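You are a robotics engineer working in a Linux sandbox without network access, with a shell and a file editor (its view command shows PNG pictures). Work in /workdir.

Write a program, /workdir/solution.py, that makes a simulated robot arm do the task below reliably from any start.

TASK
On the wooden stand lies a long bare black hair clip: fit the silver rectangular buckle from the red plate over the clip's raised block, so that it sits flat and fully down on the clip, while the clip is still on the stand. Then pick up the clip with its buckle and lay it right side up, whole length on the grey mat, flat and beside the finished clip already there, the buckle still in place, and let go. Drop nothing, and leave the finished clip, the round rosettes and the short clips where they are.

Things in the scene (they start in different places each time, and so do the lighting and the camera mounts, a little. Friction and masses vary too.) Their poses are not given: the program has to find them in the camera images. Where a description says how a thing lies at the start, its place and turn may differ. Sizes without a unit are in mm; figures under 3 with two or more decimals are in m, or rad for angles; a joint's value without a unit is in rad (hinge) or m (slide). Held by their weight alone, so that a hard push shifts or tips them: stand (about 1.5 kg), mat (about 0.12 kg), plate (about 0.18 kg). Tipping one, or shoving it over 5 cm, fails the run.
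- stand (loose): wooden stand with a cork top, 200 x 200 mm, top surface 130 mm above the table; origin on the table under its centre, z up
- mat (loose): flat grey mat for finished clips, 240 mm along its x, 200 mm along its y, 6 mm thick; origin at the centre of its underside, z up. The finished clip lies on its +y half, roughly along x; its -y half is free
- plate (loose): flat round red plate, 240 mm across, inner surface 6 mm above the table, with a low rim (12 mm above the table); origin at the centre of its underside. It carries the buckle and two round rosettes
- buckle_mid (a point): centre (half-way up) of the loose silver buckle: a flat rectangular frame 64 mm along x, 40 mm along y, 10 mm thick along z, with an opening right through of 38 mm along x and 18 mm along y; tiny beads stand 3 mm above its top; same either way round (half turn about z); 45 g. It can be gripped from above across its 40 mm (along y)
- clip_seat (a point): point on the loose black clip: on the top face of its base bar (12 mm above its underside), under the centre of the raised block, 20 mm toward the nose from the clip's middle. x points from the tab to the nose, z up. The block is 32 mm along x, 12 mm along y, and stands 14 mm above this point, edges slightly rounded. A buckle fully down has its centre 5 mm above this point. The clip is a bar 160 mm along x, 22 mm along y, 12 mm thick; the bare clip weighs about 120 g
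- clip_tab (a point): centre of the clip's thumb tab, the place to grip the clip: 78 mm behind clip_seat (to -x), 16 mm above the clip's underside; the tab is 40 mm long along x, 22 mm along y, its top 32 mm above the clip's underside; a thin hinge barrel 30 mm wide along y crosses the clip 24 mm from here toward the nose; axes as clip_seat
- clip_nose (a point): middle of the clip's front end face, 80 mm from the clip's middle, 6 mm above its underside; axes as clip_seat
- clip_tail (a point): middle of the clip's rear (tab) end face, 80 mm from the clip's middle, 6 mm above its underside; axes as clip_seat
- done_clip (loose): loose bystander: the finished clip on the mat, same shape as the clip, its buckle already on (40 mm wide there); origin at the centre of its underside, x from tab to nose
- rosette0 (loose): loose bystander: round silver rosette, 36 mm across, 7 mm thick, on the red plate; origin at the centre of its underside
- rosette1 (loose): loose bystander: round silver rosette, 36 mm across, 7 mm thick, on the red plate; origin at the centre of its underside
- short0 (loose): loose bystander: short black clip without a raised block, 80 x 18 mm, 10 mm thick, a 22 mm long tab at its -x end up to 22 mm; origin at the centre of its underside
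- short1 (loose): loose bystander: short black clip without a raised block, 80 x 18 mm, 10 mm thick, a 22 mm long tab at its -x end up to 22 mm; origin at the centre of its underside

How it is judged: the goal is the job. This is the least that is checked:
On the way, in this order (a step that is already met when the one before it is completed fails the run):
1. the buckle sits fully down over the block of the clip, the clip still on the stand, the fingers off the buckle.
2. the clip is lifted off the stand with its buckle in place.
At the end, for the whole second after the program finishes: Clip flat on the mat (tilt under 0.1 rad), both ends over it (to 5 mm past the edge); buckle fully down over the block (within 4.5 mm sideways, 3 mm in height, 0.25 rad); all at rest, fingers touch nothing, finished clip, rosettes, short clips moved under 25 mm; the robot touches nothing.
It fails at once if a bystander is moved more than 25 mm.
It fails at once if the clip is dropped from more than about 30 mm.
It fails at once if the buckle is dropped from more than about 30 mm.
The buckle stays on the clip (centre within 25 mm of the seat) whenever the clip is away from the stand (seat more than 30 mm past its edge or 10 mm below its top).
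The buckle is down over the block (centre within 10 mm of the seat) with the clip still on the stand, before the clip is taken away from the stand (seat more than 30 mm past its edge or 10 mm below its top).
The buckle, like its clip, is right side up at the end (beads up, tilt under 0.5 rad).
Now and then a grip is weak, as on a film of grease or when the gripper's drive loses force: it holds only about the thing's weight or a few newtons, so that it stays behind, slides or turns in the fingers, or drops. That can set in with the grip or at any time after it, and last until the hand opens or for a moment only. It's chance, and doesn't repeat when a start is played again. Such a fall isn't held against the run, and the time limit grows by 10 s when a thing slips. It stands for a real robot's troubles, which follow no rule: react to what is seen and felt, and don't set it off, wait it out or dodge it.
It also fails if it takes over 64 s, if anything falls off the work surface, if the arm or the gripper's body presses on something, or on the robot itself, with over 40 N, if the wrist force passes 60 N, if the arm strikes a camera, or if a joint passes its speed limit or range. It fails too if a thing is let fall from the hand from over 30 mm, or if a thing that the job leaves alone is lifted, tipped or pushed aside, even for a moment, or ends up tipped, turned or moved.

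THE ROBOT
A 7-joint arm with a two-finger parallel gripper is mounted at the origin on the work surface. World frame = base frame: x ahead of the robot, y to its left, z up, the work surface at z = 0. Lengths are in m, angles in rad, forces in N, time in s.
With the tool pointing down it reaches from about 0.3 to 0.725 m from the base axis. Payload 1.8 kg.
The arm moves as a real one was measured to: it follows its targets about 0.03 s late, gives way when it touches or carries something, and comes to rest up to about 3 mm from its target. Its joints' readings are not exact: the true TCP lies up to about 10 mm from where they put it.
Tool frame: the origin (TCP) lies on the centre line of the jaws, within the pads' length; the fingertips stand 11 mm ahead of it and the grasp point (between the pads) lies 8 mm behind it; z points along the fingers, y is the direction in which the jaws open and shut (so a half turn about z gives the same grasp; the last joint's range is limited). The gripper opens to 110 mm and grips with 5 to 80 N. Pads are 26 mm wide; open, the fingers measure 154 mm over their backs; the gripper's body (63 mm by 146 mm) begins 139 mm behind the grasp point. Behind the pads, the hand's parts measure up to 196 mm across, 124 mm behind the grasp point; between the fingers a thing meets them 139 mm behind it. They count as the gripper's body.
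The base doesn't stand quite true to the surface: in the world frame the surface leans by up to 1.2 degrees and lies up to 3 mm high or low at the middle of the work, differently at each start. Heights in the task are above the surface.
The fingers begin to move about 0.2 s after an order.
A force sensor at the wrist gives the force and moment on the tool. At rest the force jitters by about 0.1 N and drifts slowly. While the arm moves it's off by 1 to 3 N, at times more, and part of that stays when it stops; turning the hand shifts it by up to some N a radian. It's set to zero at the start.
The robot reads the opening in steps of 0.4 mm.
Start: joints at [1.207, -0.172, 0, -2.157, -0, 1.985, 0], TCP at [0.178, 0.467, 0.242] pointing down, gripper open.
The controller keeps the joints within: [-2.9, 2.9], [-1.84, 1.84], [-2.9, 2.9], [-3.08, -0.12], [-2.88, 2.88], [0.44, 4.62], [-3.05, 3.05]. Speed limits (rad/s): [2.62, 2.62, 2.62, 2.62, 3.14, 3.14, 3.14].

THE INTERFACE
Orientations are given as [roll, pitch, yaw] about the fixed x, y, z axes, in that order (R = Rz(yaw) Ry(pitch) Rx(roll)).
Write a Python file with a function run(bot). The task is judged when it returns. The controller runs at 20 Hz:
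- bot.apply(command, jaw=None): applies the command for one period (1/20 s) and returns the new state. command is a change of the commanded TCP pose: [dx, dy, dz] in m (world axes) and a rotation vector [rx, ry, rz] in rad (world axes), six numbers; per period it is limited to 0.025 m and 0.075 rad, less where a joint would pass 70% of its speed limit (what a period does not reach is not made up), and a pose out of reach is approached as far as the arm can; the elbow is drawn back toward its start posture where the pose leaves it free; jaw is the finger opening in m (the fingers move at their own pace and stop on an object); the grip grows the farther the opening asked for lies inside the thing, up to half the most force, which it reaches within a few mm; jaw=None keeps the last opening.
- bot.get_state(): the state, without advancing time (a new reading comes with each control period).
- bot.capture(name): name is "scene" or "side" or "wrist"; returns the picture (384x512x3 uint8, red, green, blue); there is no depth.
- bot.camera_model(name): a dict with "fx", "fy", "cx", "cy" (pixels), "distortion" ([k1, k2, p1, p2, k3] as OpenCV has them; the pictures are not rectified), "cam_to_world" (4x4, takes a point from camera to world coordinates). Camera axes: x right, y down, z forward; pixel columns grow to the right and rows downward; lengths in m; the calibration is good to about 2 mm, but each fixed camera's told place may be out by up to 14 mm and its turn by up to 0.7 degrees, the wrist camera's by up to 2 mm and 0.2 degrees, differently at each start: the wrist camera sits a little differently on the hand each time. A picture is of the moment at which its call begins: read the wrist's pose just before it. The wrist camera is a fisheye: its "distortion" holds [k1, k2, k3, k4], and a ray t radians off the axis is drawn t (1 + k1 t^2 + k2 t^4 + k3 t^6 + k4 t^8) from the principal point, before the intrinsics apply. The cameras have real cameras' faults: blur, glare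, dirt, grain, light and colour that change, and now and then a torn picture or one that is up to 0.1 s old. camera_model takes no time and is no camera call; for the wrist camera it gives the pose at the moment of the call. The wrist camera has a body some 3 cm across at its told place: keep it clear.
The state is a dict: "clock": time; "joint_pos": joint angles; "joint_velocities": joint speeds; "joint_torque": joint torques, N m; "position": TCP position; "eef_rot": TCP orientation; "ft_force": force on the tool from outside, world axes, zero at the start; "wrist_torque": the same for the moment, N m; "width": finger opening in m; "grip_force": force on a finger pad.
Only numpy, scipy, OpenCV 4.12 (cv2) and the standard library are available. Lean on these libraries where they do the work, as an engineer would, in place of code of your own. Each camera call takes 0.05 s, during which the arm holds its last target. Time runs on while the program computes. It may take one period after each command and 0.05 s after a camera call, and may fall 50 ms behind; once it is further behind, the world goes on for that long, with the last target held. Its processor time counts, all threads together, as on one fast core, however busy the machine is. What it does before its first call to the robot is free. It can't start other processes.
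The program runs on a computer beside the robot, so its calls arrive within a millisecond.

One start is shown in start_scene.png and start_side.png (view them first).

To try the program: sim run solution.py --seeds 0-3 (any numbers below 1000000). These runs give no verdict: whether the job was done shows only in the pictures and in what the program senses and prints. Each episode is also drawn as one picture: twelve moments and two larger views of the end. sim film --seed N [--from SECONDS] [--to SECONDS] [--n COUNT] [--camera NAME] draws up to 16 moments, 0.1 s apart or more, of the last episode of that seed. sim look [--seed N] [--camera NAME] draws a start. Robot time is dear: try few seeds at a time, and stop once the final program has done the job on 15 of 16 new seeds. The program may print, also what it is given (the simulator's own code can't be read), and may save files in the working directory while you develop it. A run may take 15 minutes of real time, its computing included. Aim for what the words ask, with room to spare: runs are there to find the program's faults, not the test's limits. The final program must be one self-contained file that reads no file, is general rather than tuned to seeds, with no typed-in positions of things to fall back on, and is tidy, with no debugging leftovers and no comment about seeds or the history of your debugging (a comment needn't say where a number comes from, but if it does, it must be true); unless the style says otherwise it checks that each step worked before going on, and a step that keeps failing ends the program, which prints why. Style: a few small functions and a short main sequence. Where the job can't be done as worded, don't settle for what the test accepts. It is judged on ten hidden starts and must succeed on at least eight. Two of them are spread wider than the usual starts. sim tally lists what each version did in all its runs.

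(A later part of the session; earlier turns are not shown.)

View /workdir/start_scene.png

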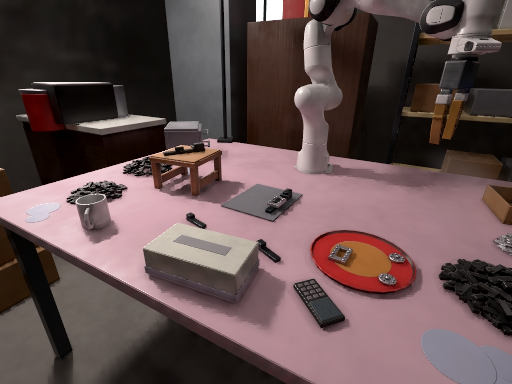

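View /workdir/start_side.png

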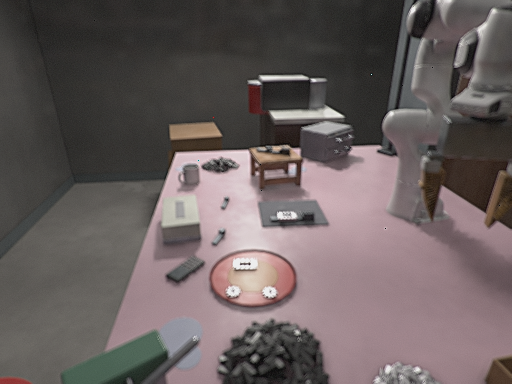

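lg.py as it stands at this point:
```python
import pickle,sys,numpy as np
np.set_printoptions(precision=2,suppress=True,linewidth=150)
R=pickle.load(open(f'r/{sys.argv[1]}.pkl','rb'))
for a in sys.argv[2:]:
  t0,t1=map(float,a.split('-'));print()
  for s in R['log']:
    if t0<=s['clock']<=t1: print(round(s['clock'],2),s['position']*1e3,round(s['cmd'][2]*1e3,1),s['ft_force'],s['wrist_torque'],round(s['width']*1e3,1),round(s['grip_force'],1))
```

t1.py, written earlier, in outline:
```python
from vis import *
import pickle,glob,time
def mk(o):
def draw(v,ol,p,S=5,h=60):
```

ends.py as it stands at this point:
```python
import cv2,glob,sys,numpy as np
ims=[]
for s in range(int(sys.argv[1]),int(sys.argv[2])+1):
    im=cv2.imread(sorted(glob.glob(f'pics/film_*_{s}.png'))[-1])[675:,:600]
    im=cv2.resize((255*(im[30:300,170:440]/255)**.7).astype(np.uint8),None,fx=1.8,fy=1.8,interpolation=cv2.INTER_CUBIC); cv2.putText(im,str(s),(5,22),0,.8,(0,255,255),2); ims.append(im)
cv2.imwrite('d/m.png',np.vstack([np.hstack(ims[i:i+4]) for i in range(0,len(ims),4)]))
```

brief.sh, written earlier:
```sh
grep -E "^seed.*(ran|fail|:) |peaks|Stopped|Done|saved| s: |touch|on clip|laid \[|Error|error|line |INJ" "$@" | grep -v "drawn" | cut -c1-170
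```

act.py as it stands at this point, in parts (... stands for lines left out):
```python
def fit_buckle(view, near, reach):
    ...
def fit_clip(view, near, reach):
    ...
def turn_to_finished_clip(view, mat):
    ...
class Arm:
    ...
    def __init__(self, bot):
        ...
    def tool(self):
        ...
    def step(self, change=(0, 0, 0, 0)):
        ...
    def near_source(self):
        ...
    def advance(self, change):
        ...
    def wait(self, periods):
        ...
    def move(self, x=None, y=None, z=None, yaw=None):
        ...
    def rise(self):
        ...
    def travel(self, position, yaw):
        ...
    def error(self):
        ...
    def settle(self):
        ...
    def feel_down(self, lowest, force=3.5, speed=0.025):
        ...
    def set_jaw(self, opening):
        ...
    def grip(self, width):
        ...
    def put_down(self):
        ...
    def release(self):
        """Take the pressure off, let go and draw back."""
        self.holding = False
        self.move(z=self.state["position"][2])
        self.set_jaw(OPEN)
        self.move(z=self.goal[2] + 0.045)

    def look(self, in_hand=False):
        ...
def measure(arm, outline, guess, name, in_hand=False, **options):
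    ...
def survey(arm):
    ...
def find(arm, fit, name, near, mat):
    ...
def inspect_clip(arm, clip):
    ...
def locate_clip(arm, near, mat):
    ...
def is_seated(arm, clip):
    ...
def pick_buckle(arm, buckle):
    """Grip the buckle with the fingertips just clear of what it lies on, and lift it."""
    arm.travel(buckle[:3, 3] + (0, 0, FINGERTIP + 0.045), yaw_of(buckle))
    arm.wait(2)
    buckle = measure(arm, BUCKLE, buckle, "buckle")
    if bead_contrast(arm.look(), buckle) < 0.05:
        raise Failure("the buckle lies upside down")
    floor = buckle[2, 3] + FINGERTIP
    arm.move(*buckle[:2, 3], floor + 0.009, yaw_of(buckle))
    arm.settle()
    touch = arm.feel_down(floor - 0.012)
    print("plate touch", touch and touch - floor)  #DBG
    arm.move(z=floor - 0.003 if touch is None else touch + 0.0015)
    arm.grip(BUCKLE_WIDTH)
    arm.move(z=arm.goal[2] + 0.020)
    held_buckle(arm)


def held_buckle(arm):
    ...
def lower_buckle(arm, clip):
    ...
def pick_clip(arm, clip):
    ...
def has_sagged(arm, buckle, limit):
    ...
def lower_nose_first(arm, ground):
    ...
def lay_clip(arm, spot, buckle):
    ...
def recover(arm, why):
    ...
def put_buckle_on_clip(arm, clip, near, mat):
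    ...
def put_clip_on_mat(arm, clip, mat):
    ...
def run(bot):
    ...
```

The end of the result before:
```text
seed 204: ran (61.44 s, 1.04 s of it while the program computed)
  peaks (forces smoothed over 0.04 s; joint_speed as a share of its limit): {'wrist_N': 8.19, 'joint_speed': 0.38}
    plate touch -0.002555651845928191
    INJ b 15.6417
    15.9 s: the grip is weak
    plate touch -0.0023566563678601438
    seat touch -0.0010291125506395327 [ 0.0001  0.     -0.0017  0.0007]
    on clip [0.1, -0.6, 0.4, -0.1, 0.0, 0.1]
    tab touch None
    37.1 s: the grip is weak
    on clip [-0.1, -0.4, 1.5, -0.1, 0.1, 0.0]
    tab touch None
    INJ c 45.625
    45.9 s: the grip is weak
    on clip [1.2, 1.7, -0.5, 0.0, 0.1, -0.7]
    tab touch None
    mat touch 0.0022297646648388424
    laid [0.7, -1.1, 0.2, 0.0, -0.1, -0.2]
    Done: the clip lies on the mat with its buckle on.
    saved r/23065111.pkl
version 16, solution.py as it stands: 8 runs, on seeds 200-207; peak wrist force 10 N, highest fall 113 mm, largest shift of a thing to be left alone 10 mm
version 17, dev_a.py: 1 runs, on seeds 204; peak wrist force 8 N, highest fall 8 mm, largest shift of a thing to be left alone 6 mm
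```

```bash
cd /workdir; grep -E "rough|#1[0-9] |#2[0-2] " o2.txt; python3 lg.py 23065111 15.6-19.2; cat > t8.py <<'E'
from t1 import *
R=pickle.load(open('r/23065111.pkl','rb'))
ks=[k for n,k,o,p,q in R['fits'] if n=='buckle rough']; c=[p for n,k,o,p,q in R['fits'] if n=='buckle rough'][0]
ims=[]
for k in ks:
    v=mk(R['shots'][k]); ims.append(v.top_down(255*(v.rgb/255)**.6,pose(c[:3,3]),400,.0005)[...,::-1])
cv2.imwrite('d/m.png',np.hstack([ims[0],ims[1],abs(ims[0]-ims[1])*3]).clip(0,255).astype(np.uint8))
E
python3 t8.py
```

View /workdir/d/m.png

```text
    5.5 #6 clip rough [382.2, -379.7, 133.9, -0.1, 0.1, -35.1] 0.96
    9.7 #9 buckle rough [494.5, 212.1, 18.8, 0.0, 0.0, 63.5] 1.0
    12.1 #10 buckle [493.0, 213.3, 14.4, -0.1, -0.2, 63.5] 0.99
    12.1 #11 buckle [493.0, 213.3, 14.2, -0.1, -0.1, 63.5] 0.99
    15.4 #13 held buckle [-0.5, -0.1, 11.9, 180.0, -0.4, -0.2] 0.97
    15.4 #14 held buckle [-0.5, -0.1, 11.8, -180.0, -0.3, -0.2] 0.98
    21.0 #15 buckle rough [499.3, 209.8, 17.8, -0.1, 0.0, 64.1] 1.0
    23.4 #16 buckle [498.1, 210.6, 14.5, -0.1, -0.2, 64.3] 0.99
    23.4 #17 buckle [498.1, 210.4, 13.9, -0.1, -0.2, 64.3] 1.0
    26.6 #19 held buckle [-0.7, -0.1, 11.9, 180.0, -0.3, -0.2] 0.97
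    26.6 #20 held buckle [-0.7, -0.1, 11.9, -180.0, -0.4, -0.2] 0.97
    30.4 #21 held buckle [0.1, -0.3, 10.9, -179.9, -1.2, 0.1] 0.94
    30.4 #22 held buckle [0.1, -0.3, 10.9, -179.9, -1.2, 0.1] 0.91
    41.4 #31 clip rough [383.3, -379.1, 136.1, -0.3, 0.3, -34.3] 0.95
    51.1 #40 clip rough [383.2, -379.0, 135.5, -0.2, 0.3, -33.5] 0.94

15.64 [493.95 213.52  46.28] 4.7 [-0.06 -0.02 -2.51] [-0.02  0.01 -0.01] 37.4 40.0
15.69 [494.34 213.64  50.17] 7.1 [ 0.68 -0.35 -3.98] [-0.03  0.02 -0.01] 37.4 40.0
15.74 [494.92 213.84  57.6 ] 9.5 [ 0.19 -0.39 -3.03] [-0.01 -0.    0.  ] 37.4 40.0
15.79 [495.52 214.01  68.72] 11.9 [ 0.2  -0.64 -1.86] [-0.02 -0.01 -0.  ] 37.4 40.0
15.84 [495.9  214.13  83.04] 14.2 [ 0.08 -0.53 -1.81] [-0.   -0.03 -0.01] 37.4 40.0
15.89 [495.99 214.16  99.85] 16.6 [ 0.98  0.73 -0.38] [ 0.01 -0.04  0.01] 39.2 4.8
15.94 [495.36 213.97 115.93] -0.8 [1.15 0.4  5.31] [-0.01 -0.07 -0.  ] 39.6 2.2
15.99 [494.3  213.68 124.66] -2.4 [ 1.01 -0.15  8.17] [ 0.03 -0.07 -0.02] 39.9 1.3
16.04 [492.68 213.19 122.59] -4.7 [-0.55  0.23  6.27] [-0.04  0.01  0.01] 39.9 1.1
16.09 [490.72 212.52 111.7 ] -7.1 [-1.07 -0.7   3.17] [-0.06  0.1   0.  ] 39.9 1.0
16.14 [489.97 212.36  96.49] -8.6 [ 0.81 -2.24  0.73] [-0.04  0.11  0.  ] 39.9 1.0
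16.19 [490.58 212.71  81.38] -9.4 [ 0.74 -2.02 -0.7 ] [-0.02  0.03 -0.01] 39.9 1.0
16.24 [491.65 213.2   69.01] -9.4 [-0.31  0.19 -2.53] [-0.02 -0.03 -0.  ] 39.9 0.9
16.29 [492.36 213.55  59.96] -9.4 [ 0.33 -0.58 -2.  ] [-0.02 -0.06 -0.  ] 39.9 0.9
16.34 [492.48 213.72  53.22] -8.6 [-0.02  0.4  -0.35] [-0.03 -0.05 -0.02] 39.9 0.9
16.39 [492.21 213.77  47.46] -7.1 [0.73 0.55 0.1 ] [-0.03 -0.02  0.  ] 39.9 0.9
16.44 [491.89 213.81  42.03] -4.7 [-0.77  0.78 -0.63] [-0.03  0.01 -0.  ] 39.9 0.9
16.49 [491.75 213.85  37.31] -2.4 [-0.61 -0.66 -1.14] [-0.03  0.04 -0.01] 39.9 0.9
16.54 [491.96 213.93  34.25] -0.8 [ 0.01 -0.66 -2.29] [-0.03  0.02 -0.01] 39.9 0.9
16.59 [492.31 213.98  33.38] 0.0 [-0.06 -0.24 -2.11] [-0.01  0.    0.  ] 39.9 0.9
16.64 [492.9  214.14  34.16] 0.0 [-0.22 -0.22 -0.87] [-0.03  0.01  0.01] 39.9 0.9
16.69 [493.65 214.43  35.43] 0.0 [-0.1  -0.11 -0.07] [ 0.   -0.05 -0.02] 39.9 0.9
16.74 [493.87 214.55  36.1 ] -2.0 [0.22 0.09 0.79] [-0.   -0.05 -0.  ] 39.9 0.9
16.79 [493.42 214.32  35.52] -2.0 [0.25 0.37 0.07] [ 0.01 -0.07  0.01] 39.9 0.9
16.84 [492.24 213.71  33.7 ] -2.0 [-0.2  -0.32 -0.07] [-0.03  0.04  0.01] 39.9 0.9
16.89 [491.48 213.24  31.11] -2.0 [-0.2  -0.85 -0.69] [-0.05  0.08  0.01] 39.9 0.9
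16.94 [491.62 213.17  28.32] -2.0 [-0.2  -0.42  0.03] [-0.03  0.03  0.01] 39.9 0.9
16.99 [492.16 213.3   25.69] -2.0 [ 0.54  0.33 -0.33] [-0.01 -0.01 -0.01] 39.9 0.9
17.04 [492.52 213.38  23.38] -2.0 [-0.68 -0.09  1.72] [0.01 0.21 0.01] 39.9 1.3
17.09 [492.76 213.5   22.64] -0.5 [-2.8  -1.36  7.94] [-0.45  0.9  -0.01] 39.9 5.2
17.14 [493.21 213.67  23.25] 0.0 [-0.38 -0.21  1.53] [-0.08  0.1   0.  ] 39.9 1.5
17.19 [493.22 213.67  23.22] 0.1 [-0.26  0.04  0.76] [-0.02  0.06 -0.  ] 39.9 1.8
17.24 [493.19 213.66  23.18] 0.1 [-0.15  0.05  1.19] [-0.04  0.05  0.  ] 39.9 1.8
17.29 [493.19 213.68  23.18] 0.1 [-0.12  0.14  1.05] [-0.01  0.03 -0.01] 39.9 1.8
17.34 [493.19 213.65  23.18] 0.1 [-0.3   0.05  1.07] [-0.03  0.03  0.01] 39.9 1.8
17.39 [493.2  213.64  23.18] 0.1 [-0.26  0.11  1.08] [-0.01  0.04 -0.01] 39.9 1.8
17.44 [493.2  213.64  23.18] 0.1 [-0.23  0.13  1.21] [-0.01  0.04 -0.01] 39.9 1.8
17.49 [493.2  213.65  23.19] 0.1 [-0.4   0.08  1.1 ] [-0.01  0.03  0.  ] 39.9 1.8
17.54 [493.22 213.64  23.19] 0.1 [-0.45  0.02  1.17] [0.01 0.08 0.  ] 39.9 1.8
17.59 [493.24 213.65  23.2 ] 0.0 [-0.36  0.09  1.16] [0.01 0.08 0.  ] 39.9 1.8
17.64 [493.22 213.64  23.18] 0.0 [-0.38  0.22  0.97] [0.   0.08 0.  ] 39.9 1.8
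17.69 [493.21 213.64  23.19] 0.0 [-0.28  0.17  1.09] [ 0.03  0.09 -0.01] 39.9 1.8
17.74 [493.23 213.63  23.19] 0.0 [-0.43  0.18  1.14] [0.01 0.07 0.01] 39.9 1.8
17.79 [493.23 213.65  23.19] 0.0 [-0.41  0.25  0.96] [ 0.03  0.09 -0.02] 39.9 1.8
17.84 [493.2  213.72  23.19] 0.0 [-1.04  0.49  2.06] [ 0.11  0.33 -0.  ] 48.6 0.9
17.89 [493.12 213.89  23.2 ] 0.0 [-0.59  0.23  1.91] [-0.    0.11  0.01] 55.9 1.0
17.94 [493.2  213.99  23.26] 0.0 [-0.78  0.45  1.66] [ 0.04  0.18 -0.01] 58.8 0.8
17.99 [493.25 213.93  23.28] 0.0 [-0.78  0.59  1.6 ] [0.12 0.19 0.01] 59.5 0.8
18.04 [493.29 213.87  23.29] 0.0 [-0.65  0.46  1.56] [ 0.14  0.19 -0.01] 59.9 0.8
18.09 [493.34 213.85  23.31] 0.6 [-0.76  0.45  1.23] [ 0.12  0.25 -0.01] 59.9 0.7
18.14 [493.56 213.89  23.61] 1.9 [-0.29 -0.07 -0.52] [-0.    0.05  0.01] 59.9 0.1
18.19 [494.06 213.85  24.75] 3.8 [ 0.08 -0.55 -1.52] [-0.02  0.   -0.02] 59.9 0.0
18.24 [494.54 213.72  27.65] 5.0 [-0.12 -0.27 -1.91] [-0.03  0.    0.01] 59.9 0.0
18.29 [494.91 213.64  32.8 ] 5.6 [-0.1  -0.78 -1.15] [-0.04 -0.01  0.01] 59.9 0.0
18.34 [495.17 213.66  39.81] 5.6 [ 0.28 -0.5   0.71] [-0.01 -0.03  0.  ] 59.9 0.0
18.39 [495.25 213.72  47.56] 5.6 [ 1.14 -1.1   0.23] [-0.01 -0.03 -0.  ] 59.9 0.0
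18.44 [495.04 213.7   54.81] 5.6 [ 0.4  -0.31  1.52] [-0.01 -0.02  0.01] 59.9 0.0
18.49 [494.68 213.59  60.85] 5.0 [ 0.72 -0.09  1.24] [-0.02  0.01  0.  ] 59.9 0.0
18.54 [494.39 213.43  65.42] 3.8 [ 0.31 -0.4   0.73] [-0.01  0.02 -0.  ] 59.9 0.0
18.59 [494.23 213.22  68.35] 1.9 [-0.16  0.17  1.17] [-0.03  0.   -0.  ] 59.9 0.0
18.64 [494.15 213.1   69.58] 0.6 [0.08 0.1  1.1 ] [-0.03 -0.02 -0.01] 59.9 0.0
18.69 [494.09 213.03  69.54] 0.8 [-0.22 -0.02 -0.09] [-0.02  0.01 -0.02] 59.9 0.0
18.74 [493.99 212.96  69.48] 2.3 [ 0.03 -0.17 -0.49] [-0.04  0.01  0.01] 59.9 0.0
18.79 [494.23 213.06  70.39] 4.6 [ 0.42 -0.4  -1.39] [-0.    0.03 -0.  ] 59.9 0.0
18.84 [494.71 213.26  73.67] 6.9 [ 0.   -0.33 -3.76] [-0.03  0.01  0.01] 59.9 0.0
18.89 [495.37 213.49  80.51] 9.2 [-0.21 -1.   -2.98] [-0.03 -0.   -0.01] 59.9 0.0
18.94 [496.01 213.63  91.19] 11.5 [ 0.96 -0.06 -3.05] [ 0.   -0.01  0.01] 59.9 0.0
18.99 [496.39 213.7  105.22] 13.8 [ 0.09  0.21 -1.93] [-0.   -0.03 -0.01] 59.9 0.0
19.04 [496.38 213.67 121.59] 15.3 [ 0.28  0.56 -2.12] [-0.   -0.03 -0.01] 59.9 0.0
19.09 [496.05 213.56 139.09] 15.3 [-0.43 -0.6  -2.14] [-0.01 -0.01  0.01] 59.9 0.0
19.14 [495.51 213.41 156.15] 13.8 [ 1.84  0.37 -0.01] [-0.   -0.01 -0.01] 59.9 0.0
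19.19 [494.91 213.21 171.09] 11.5 [-0.48 -0.84  1.76] [-0.03  0.   -0.  ] 59.9 0.0
```

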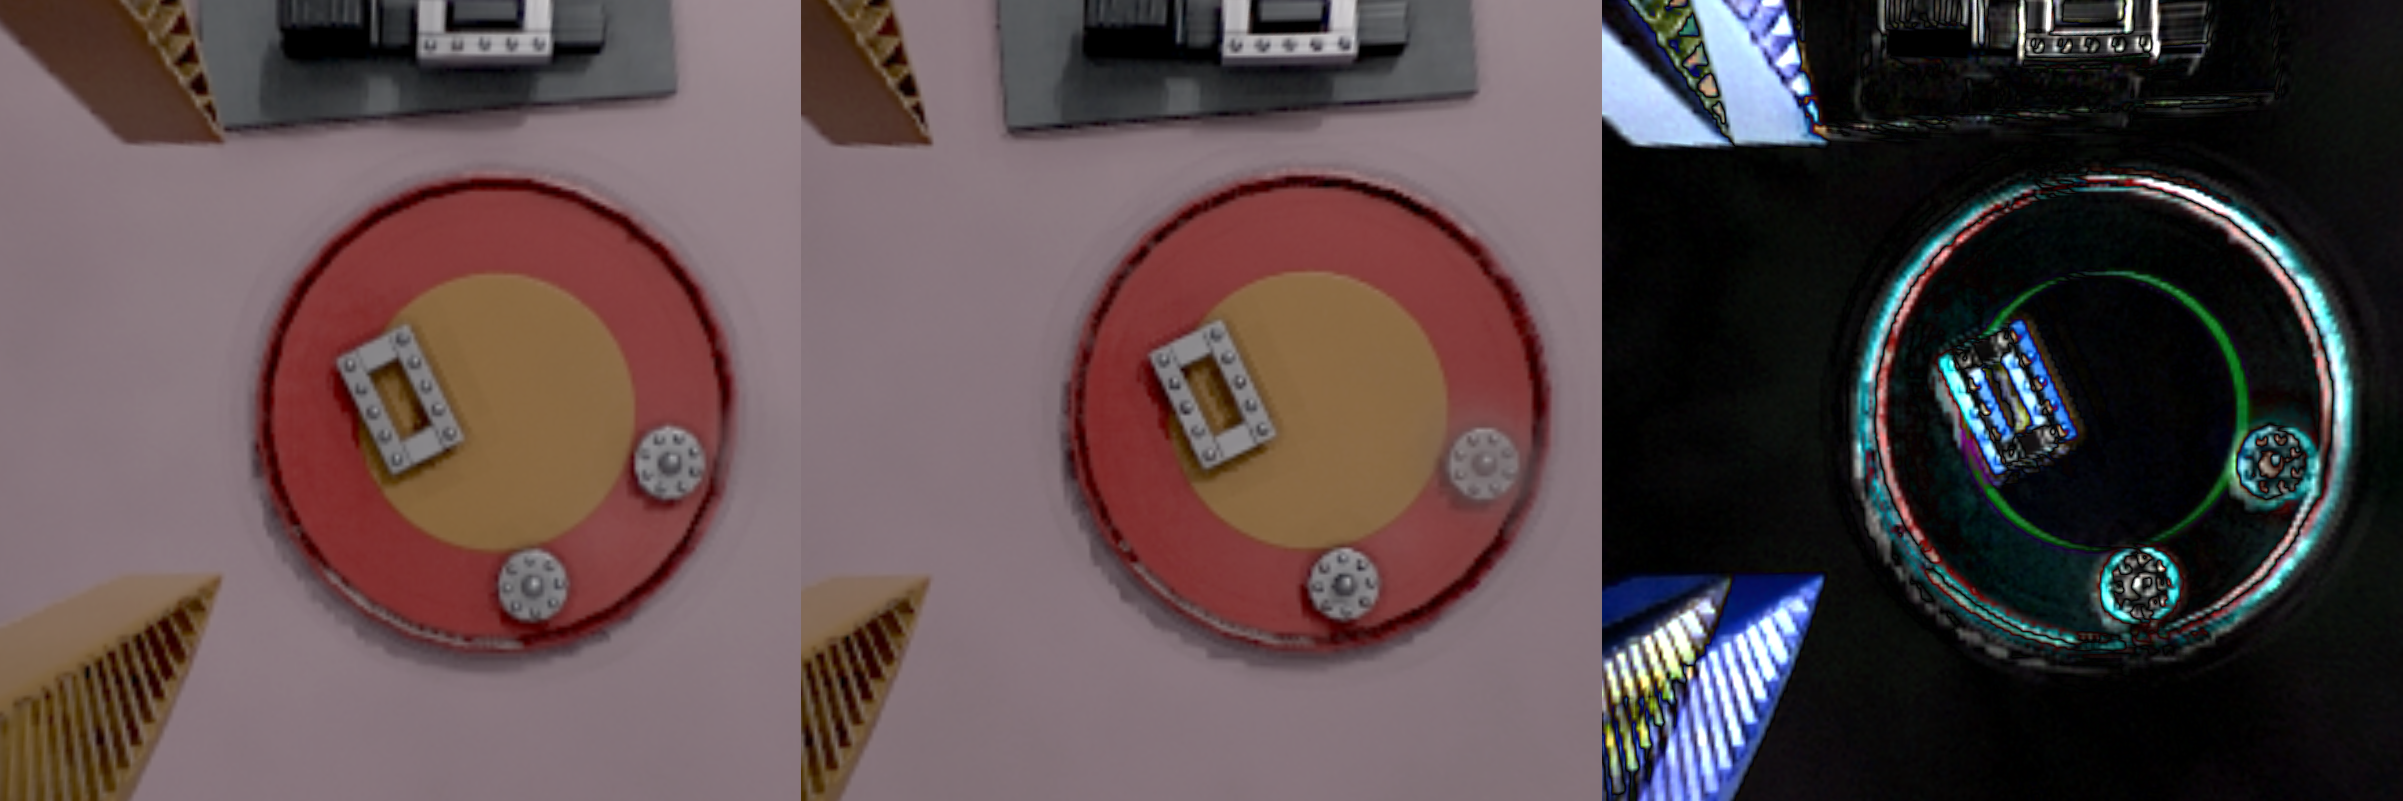

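```bash
cd /workdir; python3 - <<'E'
s=open('act.py').read()
s=s.replace('''        """Take the pressure off, let go and draw back."""
        self.holding = False
        self.move(z=self.state["position"][2])
''','''        """Back off so that the fingertips drag nothing as they open, let go and draw back."""
        self.holding = False
        self.move(z=self.state["position"][2] + 0.002)
''')
open('act.py','w').write(s)
E
cat vis.py act.py rec.py inj.py > dev_a.py; sim run dev_a.py --seeds 204-204 > o2.txt; bash brief.sh o2.txt; sim tally | tail -2
```

```text
seed 204: ran (54.33 s, 0.73 s of it while the program computed)
  peaks (forces smoothed over 0.04 s; joint_speed as a share of its limit): {'wrist_N': 8.93, 'joint_speed': 0.38}
    plate touch -0.0024918494036113154
    INJ b 15.6667
    15.9 s: the grip is weak
    plate touch -0.002269834111130308
    seat touch -0.0010112304516395887 [ 0.0001  0.     -0.0017  0.0007]
    on clip [0.8, -0.3, 1.2, -0.1, 0.1, 0.2]
    tab touch None
    INJ c 38.2667
    38.5 s: the grip is weak
    on clip [1.9, 1.5, 0.8, -0.1, 0.1, -0.9]
    tab touch None
    mat touch 0.0011290507653506192
    laid [0.4, -1.2, 0.8, 0.1, -0.1, -0.0]
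    Done: the clip lies on the mat with its buckle on.
    saved r/23123234.pkl
version 17, dev_a.py: 1 runs, on seeds 204; peak wrist force 8 N, highest fall 8 mm, largest shift of a thing to be left alone 6 mm
version 18, dev_a.py: 1 runs, on seeds 204; peak wrist force 9 N, highest fall 8 mm, largest shift of a thing to be left alone 2 mm
```

```bash
cd /workdir; cat vis.py act.py | grep -v '#DBG' > solution.py; sim run solution.py --seeds 300-307 | grep -vE "drawn|printed"; python3 ends.py 300 307; sim tally | tail -1
```

View /workdir/d/m.png

```text
seed 300: ran (47.99 s, 0.79 s of it while the program computed)
  peaks (forces smoothed over 0.04 s; joint_speed as a share of its limit): {'wrist_N': 7.38, 'joint_speed': 0.43}
    13.8 s: the grip is weak
    34.1 s: the grip is weak
    Done: the clip lies on the mat with its buckle on.
seed 301: ran (34.32 s, 0.47 s of it while the program computed)
  peaks (forces smoothed over 0.04 s; joint_speed as a share of its limit): {'wrist_N': 6.62, 'joint_speed': 0.41}
    Done: the clip lies on the mat with its buckle on.
seed 302: ran (30.67 s, 0.47 s of it while the program computed)
  peaks (forces smoothed over 0.04 s; joint_speed as a share of its limit): {'wrist_N': 6.12, 'joint_speed': 0.4}
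    Done: the clip lies on the mat with its buckle on.
seed 303: ran (33.46 s, 0.46 s of it while the program computed)
  peaks (forces smoothed over 0.04 s; joint_speed as a share of its limit): {'wrist_N': 6.43, 'joint_speed': 0.4}
    Done: the clip lies on the mat with its buckle on.
seed 304: ran (31.75 s, 0.45 s of it while the program computed)
  peaks (forces smoothed over 0.04 s; joint_speed as a share of its limit): {'wrist_N': 6.75, 'joint_speed': 0.36}
    Done: the clip lies on the mat with its buckle on.
seed 305: ran (29.96 s, 0.46 s of it while the program computed)
  peaks (forces smoothed over 0.04 s; joint_speed as a share of its limit): {'wrist_N': 7.14, 'joint_speed': 0.31}
    Done: the clip lies on the mat with its buckle on.
seed 306: ran (26.08 s, 0.58 s of it while the program computed)
  peaks (forces smoothed over 0.04 s; joint_speed as a share of its limit): {'wrist_N': 2.71, 'joint_speed': 0.34}
    10.7 s: the buckle lies upside down
    17.0 s: the buckle lies upside down
    23.2 s: the buckle lies upside down
    Stopped: the buckle could not be fitted in 3 tries.
seed 307: ran (31.75 s, 0.45 s of it while the program computed)
  peaks (forces smoothed over 0.04 s; joint_speed as a share of its limit): {'wrist_N': 4.75, 'joint_speed': 0.41}
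    Done: the clip lies on the mat with its buckle on.
8 run
version 19, solution.py as it stands: 8 runs, on seeds 300-307; peak wrist force 7 N, highest fall 8 mm, largest shift of a thing to be left alone 5 mm
```

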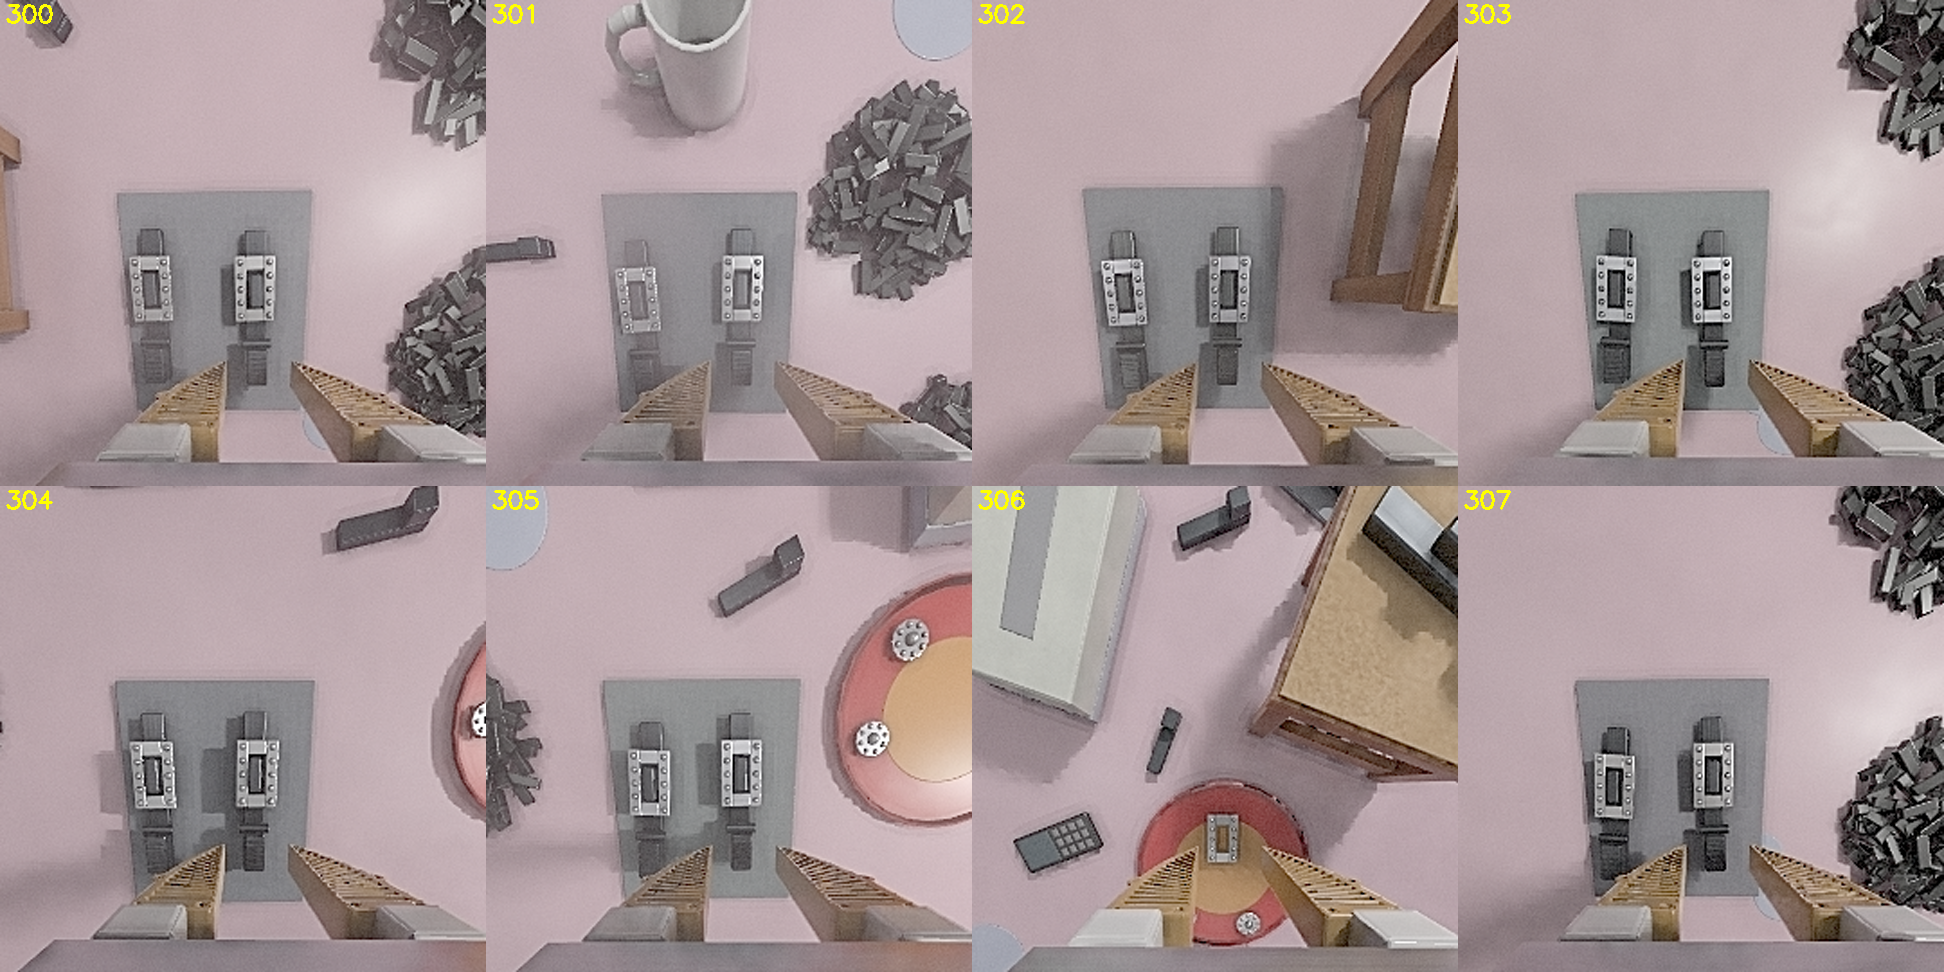

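```bash
cd /workdir; cat vis.py act.py rec.py > dev.py; sed -i 's/raise Failure("the buckle lies upside down")/print("BEADS LOW")/' dev.py;  sim run dev.py --seeds 306-306 > o2.txt; bash brief.sh o2.txt; grep -E "BEADS|buckle" o2.txt | head; sim tally | tail -2 | head -1; (cat vis.py act.py rec.py; cat <<'E'
_apply=Rec.apply
INJ=dict(b=None)
def apply(s,c,j=None):
    st=s.b.get_state(); firm=j<0.03 and st['grip_force']>30
    if j>0.05 and INJ['b']: INJ['b']=False
    if INJ['b'] is None and firm: INJ['b']=True; print('INJ b',st['clock'])
    return _apply(s,c,.0398 if INJ['b'] else j)
Rec.apply=apply
E
) > dev_a.py; sim run dev_a.py --seeds 300-300 > o3.txt; bash brief.sh o3.txt; grep "buckle rough" o3.txt; sim tally | tail -2
```

```text
seed 306: ran (38.73 s, 0.73 s of it while the program computed)
  peaks (forces smoothed over 0.04 s; joint_speed as a share of its limit): {'wrist_N': 10.51, 'joint_speed': 0.44}
    plate touch -0.0026697472256713393
    seat touch -0.0029249867253794692 [-0.0001  0.     -0.0023  0.0002]
    on clip [1.9, -0.6, 0.4, -0.2, 0.1, -0.0]
    tab touch None
    24.3 s: the grip is weak
    on clip [3.0, 1.4, 0.1, 0.0, -0.0, -0.9]
    tab touch None
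    mat touch -0.0009092224237184539
    laid [0.3, -1.3, -0.8, 0.1, 0.1, 0.3]
    Done: the clip lies on the mat with its buckle on.
    saved r/23239163.pkl
    8.1 #9 buckle rough [572.2, 181.0, 21.4, 0.0, 0.1, -64.9] 1.0
    10.6 #10 buckle [570.1, 182.3, 17.3, 0.1, 0.1, -64.6] 0.97
    10.6 #11 buckle [570.1, 182.3, 17.0, 0.2, 0.3, -64.6] 0.99
    BEADS LOW
    13.9 #13 held buckle [-1.4, 1.2, 11.0, -180.0, -0.2, -0.3] 0.89
    13.9 #14 held buckle [-1.4, 1.2, 11.1, -180.0, -0.2, -0.4] 0.9
    16.7 #15 held buckle [-1.9, 1.1, 12.1, -179.9, -1.0, -0.1] 0.83
    16.7 #16 held buckle [-1.9, 1.1, 12.1, -179.9, -1.0, -0.1] 0.83
    21.2 #21 buckle [538.4, -78.4, 150.2, -0.2, 0.5, -8.1] 0.9
    21.2 #22 buckle [538.3, -78.4, 150.0, -0.3, 0.5, -8.1] 0.91
version 19, solution.py as it stands: 8 runs, on seeds 300-307; peak wrist force 7 N, highest fall 8 mm, largest shift of a thing to be left alone 5 mm
seed 300: ran (48.68 s, 0.78 s of it while the program computed)
  peaks (forces smoothed over 0.04 s; joint_speed as a share of its limit): {'wrist_N': 11.25, 'joint_speed': 0.44}
    plate touch -0.0027401274323927936
    INJ b 13.5417
    13.8 s: the grip is weak
    plate touch -0.0026539088231640404
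    seat touch -2.405345300238171e-05 [-0.0004  0.0001 -0.002   0.0009]
    on clip [1.7, -0.4, 1.4, 0.1, 0.0, 0.2]
    tab touch None
    34.0 s: the grip is weak
    on clip [1.7, 0.7, 3.1, 0.1, -0.1, 0.2]
    tab touch None
    mat touch -0.004029947477661555
    laid [-0.1, -0.8, -2.1, 0.1, 0.0, 0.1]
    Done: the clip lies on the mat with its buckle on.
    saved r/23275128.pkl
    8.0 #9 buckle rough [466.4, 186.3, 14.8, 0.0, -0.1, -85.8] 1.0
    18.4 #13 buckle rough [465.9, 185.8, 14.9, 0.1, 0.0, -85.8] 1.0
version 20, dev.py: 1 runs, on seeds 306; peak wrist force 10 N, highest fall 7 mm, largest shift of a thing to be left alone 0 mm
version 21, dev_a.py: 1 runs, on seeds 300; peak wrist force 11 N, highest fall 8 mm, largest shift of a thing to be left alone 3 mm
```

```bash
cd /workdir; python3 lg.py 23275128 12.7-15.9; cat > t9.py <<'E'
from t1 import *
def along(v,b,ys=(-0.0145,0.0145)):
    rows=[[(x,y+d,0.011) for x in np.arange(-29,30)/1000] for y in ys for d in (-.002,0,.002)]
    L=np.log(v.rgb.sum(2)+20); a=np.array([sample(L,v.project(transform(b,r))[None])[0] for r in rows])
    return np.abs(a[:,2:]-a[:,:-2]).mean()
res=[]
for f in sorted(glob.glob('r/*.pkl')):
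    R=pickle.load(open(f,'rb')); n,k,o,p,q=[x for x in R['fits'] if x[0]=='buckle'][1]; v=mk(R['shots'][k])
    res.append((round(float(bead_contrast(v,p)),3),round(float(along(v,p)),3),f))
print(sorted(res)[:8])
R=pickle.load(open('r/23239163.pkl','rb')); n,k,o,p,q=[x for x in R['fits'] if x[0]=='buckle'][1]; v=mk(R['shots'][k])
cv2.imwrite('d/m.png',v.top_down(255*(v.rgb/255)**.6,p@pose((0,0,.011)),450,.0001)[150:750,:,::-1].astype(np.uint8))
E
python3 t9.py
```

View /workdir/d/m.png

```text

12.74 [462.99 188.69  18.85] -1.3 [-2.95  1.69  4.97] [-0.21  0.24  0.08] 59.9 2.7
12.79 [463.16 188.75  18.82] 0.1 [-3.65  1.66  5.34] [-0.26  0.41  0.07] 59.9 2.6
12.84 [463.41 188.83  18.99] 0.3 [-2.77  2.01  4.03] [-0.2   0.2   0.06] 59.9 1.8
12.89 [463.53 188.85  19.05] 0.4 [-2.82  2.11  3.44] [-0.14  0.21  0.07] 59.9 1.5
12.94 [463.54 188.86  19.05] 0.4 [-2.71  2.27  3.18] [-0.14  0.26  0.09] 59.9 1.6
12.99 [463.61 188.88  19.09] 0.4 [-2.98  2.2   2.89] [-0.14  0.27  0.08] 59.9 1.4
13.04 [463.74 188.89  19.21] 0.4 [-2.64  2.36  2.04] [-0.11  0.21  0.09] 59.9 1.0
13.09 [463.88 188.91  19.36] 0.4 [-2.11  2.4   1.04] [-0.04  0.12  0.09] 59.9 0.5
13.14 [464.   188.91  19.49] 0.4 [-1.82  2.5   0.35] [-0.02 -0.03  0.08] 59.9 0.2
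13.19 [464.2  188.95  19.66] 0.3 [-1.55  2.53 -0.17] [-0.   -0.13  0.09] 59.9 0.0
13.24 [464.39 188.95  19.83] 0.1 [-1.42  2.54 -0.05] [-0.02 -0.13  0.08] 59.9 0.0
13.29 [464.47 188.93  19.99] 0.0 [-1.51  2.45  0.12] [-0.01 -0.13  0.1 ] 59.9 0.0
13.34 [464.42 188.91  20.06] 0.0 [-1.57  2.52  0.17] [-0.01 -0.14  0.08] 59.9 0.0
13.39 [464.36 188.91  20.05] 0.0 [-1.65  2.41 -0.07] [-0.02 -0.13  0.09] 59.9 0.0
13.44 [464.34 188.94  20.04] 0.0 [-1.46  2.46  0.21] [-0.01 -0.13  0.09] 59.9 0.0
13.49 [464.33 188.94  20.04] 0.0 [-1.4   2.53  0.08] [-0.01 -0.13  0.08] 50.8 0.0
13.54 [464.32 188.95  20.04] 0.0 [-1.9   2.41  0.23] [-0.03 -0.05  0.09] 37.4 39.8
13.59 [464.3  188.94  20.04] 0.0 [-1.38  2.63  0.34] [ 0.   -0.13  0.09] 37.4 40.0
13.64 [464.3  188.94  20.05] 0.0 [-1.59  2.7   0.31] [-0.   -0.09  0.1 ] 37.4 40.0
13.69 [464.3  188.93  20.06] 0.4 [-1.47  2.6  -0.36] [-0.01 -0.14  0.09] 37.4 40.0
13.74 [464.34 188.91  20.27] 1.3 [-1.29  2.81 -0.73] [-0.01 -0.13  0.08] 37.4 40.0
13.79 [464.38 188.93  21.12] 2.1 [-1.34  2.52 -1.31] [-0.02 -0.13  0.07] 39.2 4.6
13.84 [464.45 188.91  22.7 ] 0.0 [-1.93  2.41  0.23] [-0.03 -0.14  0.09] 39.6 2.1
13.89 [464.53 188.94  24.25] 0.0 [-1.5   2.6   0.56] [ 0.   -0.15  0.1 ] 39.6 1.3
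13.94 [464.44 188.92  25.  ] 0.0 [-1.7   2.67  0.43] [-0.02 -0.12  0.1 ] 39.9 1.0
13.99 [464.17 188.86  24.78] -2.0 [-1.34  2.68  0.12] [-0.   -0.17  0.09] 39.9 0.9
14.04 [463.41 188.58  23.6 ] -2.0 [-1.09  2.83  0.7 ] [-0.02 -0.13  0.09] 39.9 0.9
14.09 [462.73 188.36  21.53] -2.0 [-1.81  2.67  0.34] [-0.03 -0.07  0.08] 39.9 0.9
14.14 [462.65 188.43  18.97] -2.0 [-2.92  1.88  4.2 ] [-0.13  0.22  0.09] 39.9 2.2
14.19 [463.15 188.61  18.  ] -0.5 [-6.16  0.52 14.04] [-0.54  1.26  0.09] 39.9 8.4
14.24 [463.78 188.82  18.8 ] 0.2 [-2.75  1.8   4.15] [-0.16  0.19  0.08] 39.9 2.6
14.29 [463.8  188.81  18.74] 0.4 [-1.95  2.41  3.41] [-0.06 -0.04  0.09] 39.9 3.1
14.34 [463.85 188.83  18.74] 0.5 [-2.2   2.3   3.89] [-0.1   0.07  0.08] 39.9 3.0
14.39 [463.86 188.83  18.74] 0.5 [-2.21  2.26  3.61] [-0.13  0.07  0.07] 39.9 3.0
14.44 [463.92 188.87  18.79] 0.5 [-2.51  2.2   3.4 ] [-0.15  0.17  0.07] 39.9 2.9
14.49 [463.98 188.89  18.88] 0.5 [-2.61  1.97  2.83] [-0.18  0.24  0.06] 39.9 2.6
14.54 [464.03 188.92  19.02] 0.5 [-2.28  1.89  1.64] [-0.17  0.19  0.08] 39.9 2.1
14.59 [463.99 188.92  19.17] 0.5 [-2.09  2.17  0.77] [-0.12  0.09  0.07] 39.9 1.6
14.64 [464.02 188.92  19.33] 0.4 [-1.66  2.49 -0.05] [-0.06 -0.07  0.09] 39.9 1.1
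14.69 [464.1  188.97  19.47] 0.2 [-1.61  2.63 -0.15] [-0.03 -0.14  0.08] 39.9 1.0
14.74 [464.15 189.03  19.57] 0.0 [-1.5   2.6  -0.43] [-0.02 -0.14  0.08] 39.9 1.0
14.79 [464.16 189.04  19.58] 0.0 [-1.44  2.45 -0.43] [-0.01 -0.12  0.08] 39.9 1.0
14.84 [464.16 189.02  19.58] 0.0 [-1.41  2.47 -0.44] [ 0.   -0.11  0.09] 39.9 1.0
14.89 [464.15 189.03  19.57] 0.0 [-1.38  2.52 -0.36] [-0.03 -0.12  0.11] 39.9 1.0
14.94 [464.17 189.03  19.59] 0.0 [-1.44  2.27  0.07] [-0.02 -0.12  0.08] 48.6 0.0
14.99 [464.21 189.03  19.64] 0.0 [-1.62  2.54 -0.11] [-0.02 -0.12  0.08] 56.3 0.0
15.04 [464.22 189.03  19.66] 0.0 [-1.41  2.52 -0.03] [-0.01 -0.12  0.07] 58.8 0.0
15.09 [464.22 189.04  19.66] 0.0 [-1.32  2.57 -0.04] [-0.02 -0.14  0.08] 59.5 0.0
15.14 [464.2  189.04  19.65] 0.0 [-1.44  2.6   0.01] [-0.01 -0.14  0.08] 59.9 0.0
15.19 [464.25 189.06  19.72] 0.6 [-1.51  2.64 -0.31] [-0.01 -0.11  0.09] 59.9 0.0
15.24 [464.41 189.12  20.22] 1.9 [-1.56  2.46 -0.85] [-0.02 -0.12  0.08] 59.9 0.0
15.29 [464.58 189.18  21.77] 3.8 [-1.53  2.54 -1.7 ] [-0.04 -0.14  0.08] 59.9 0.0
15.34 [464.84 189.23  25.15] 5.0 [-1.72  2.95 -1.41] [-0.01 -0.13  0.08] 59.9 0.0
15.39 [465.17 189.3   30.63] 5.6 [-1.5   2.89 -0.87] [ 0.   -0.12  0.08] 59.9 0.0
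15.44 [465.45 189.39  37.65] 5.6 [-1.29  2.09 -0.32] [-0.03 -0.14  0.09] 59.9 0.0
15.49 [465.5  189.41  45.14] 5.6 [-2.19  1.81  1.23] [-0.02 -0.13  0.09] 59.9 0.0
15.54 [465.3  189.36  52.09] 5.6 [-1.38  1.65  1.3 ] [-0.01 -0.12  0.08] 59.9 0.0
15.59 [464.94 189.28  57.91] 5.0 [-1.75  1.53  0.24] [-0.01 -0.12  0.08] 59.9 0.0
15.64 [464.65 189.19  62.43] 3.8 [-1.85  2.24  0.31] [-0.03 -0.11  0.09] 59.9 0.0
15.69 [464.48 189.11  65.5 ] 1.9 [-1.5   2.86  0.72] [-0.01 -0.11  0.08] 59.9 0.0
15.74 [464.4  189.05  66.93] 0.6 [-1.25  2.9   1.29] [-0.03 -0.12  0.06] 59.9 0.0
15.79 [464.29 188.99  66.97] 0.8 [-1.6   2.84  0.01] [-0.05 -0.1   0.08] 59.9 0.0
15.84 [464.18 188.9   66.93] 2.3 [-1.6   2.53 -0.32] [-0.02 -0.12  0.08] 59.9 0.0
15.89 [464.42 188.96  67.86] 4.7 [-1.92  2.57 -1.67] [-0.03 -0.12  0.08] 59.9 0.0
[(0.04, 0.059, 'r/23239163.pkl'), (0.164, 0.156, 'r/22013411.pkl'), (0.179, 0.162, 'r/22317672.pkl'), (0.189, 0.164, 'r/21864156.pkl'), (0.19, 0.199, 'r/21866103.pkl'), (0.193, 0.184, 'r/21992674.pkl'), (0.202, 0.243, 'r/22484200.pkl'), (0.21, 0.23, 'r/21986093.pkl')]
```

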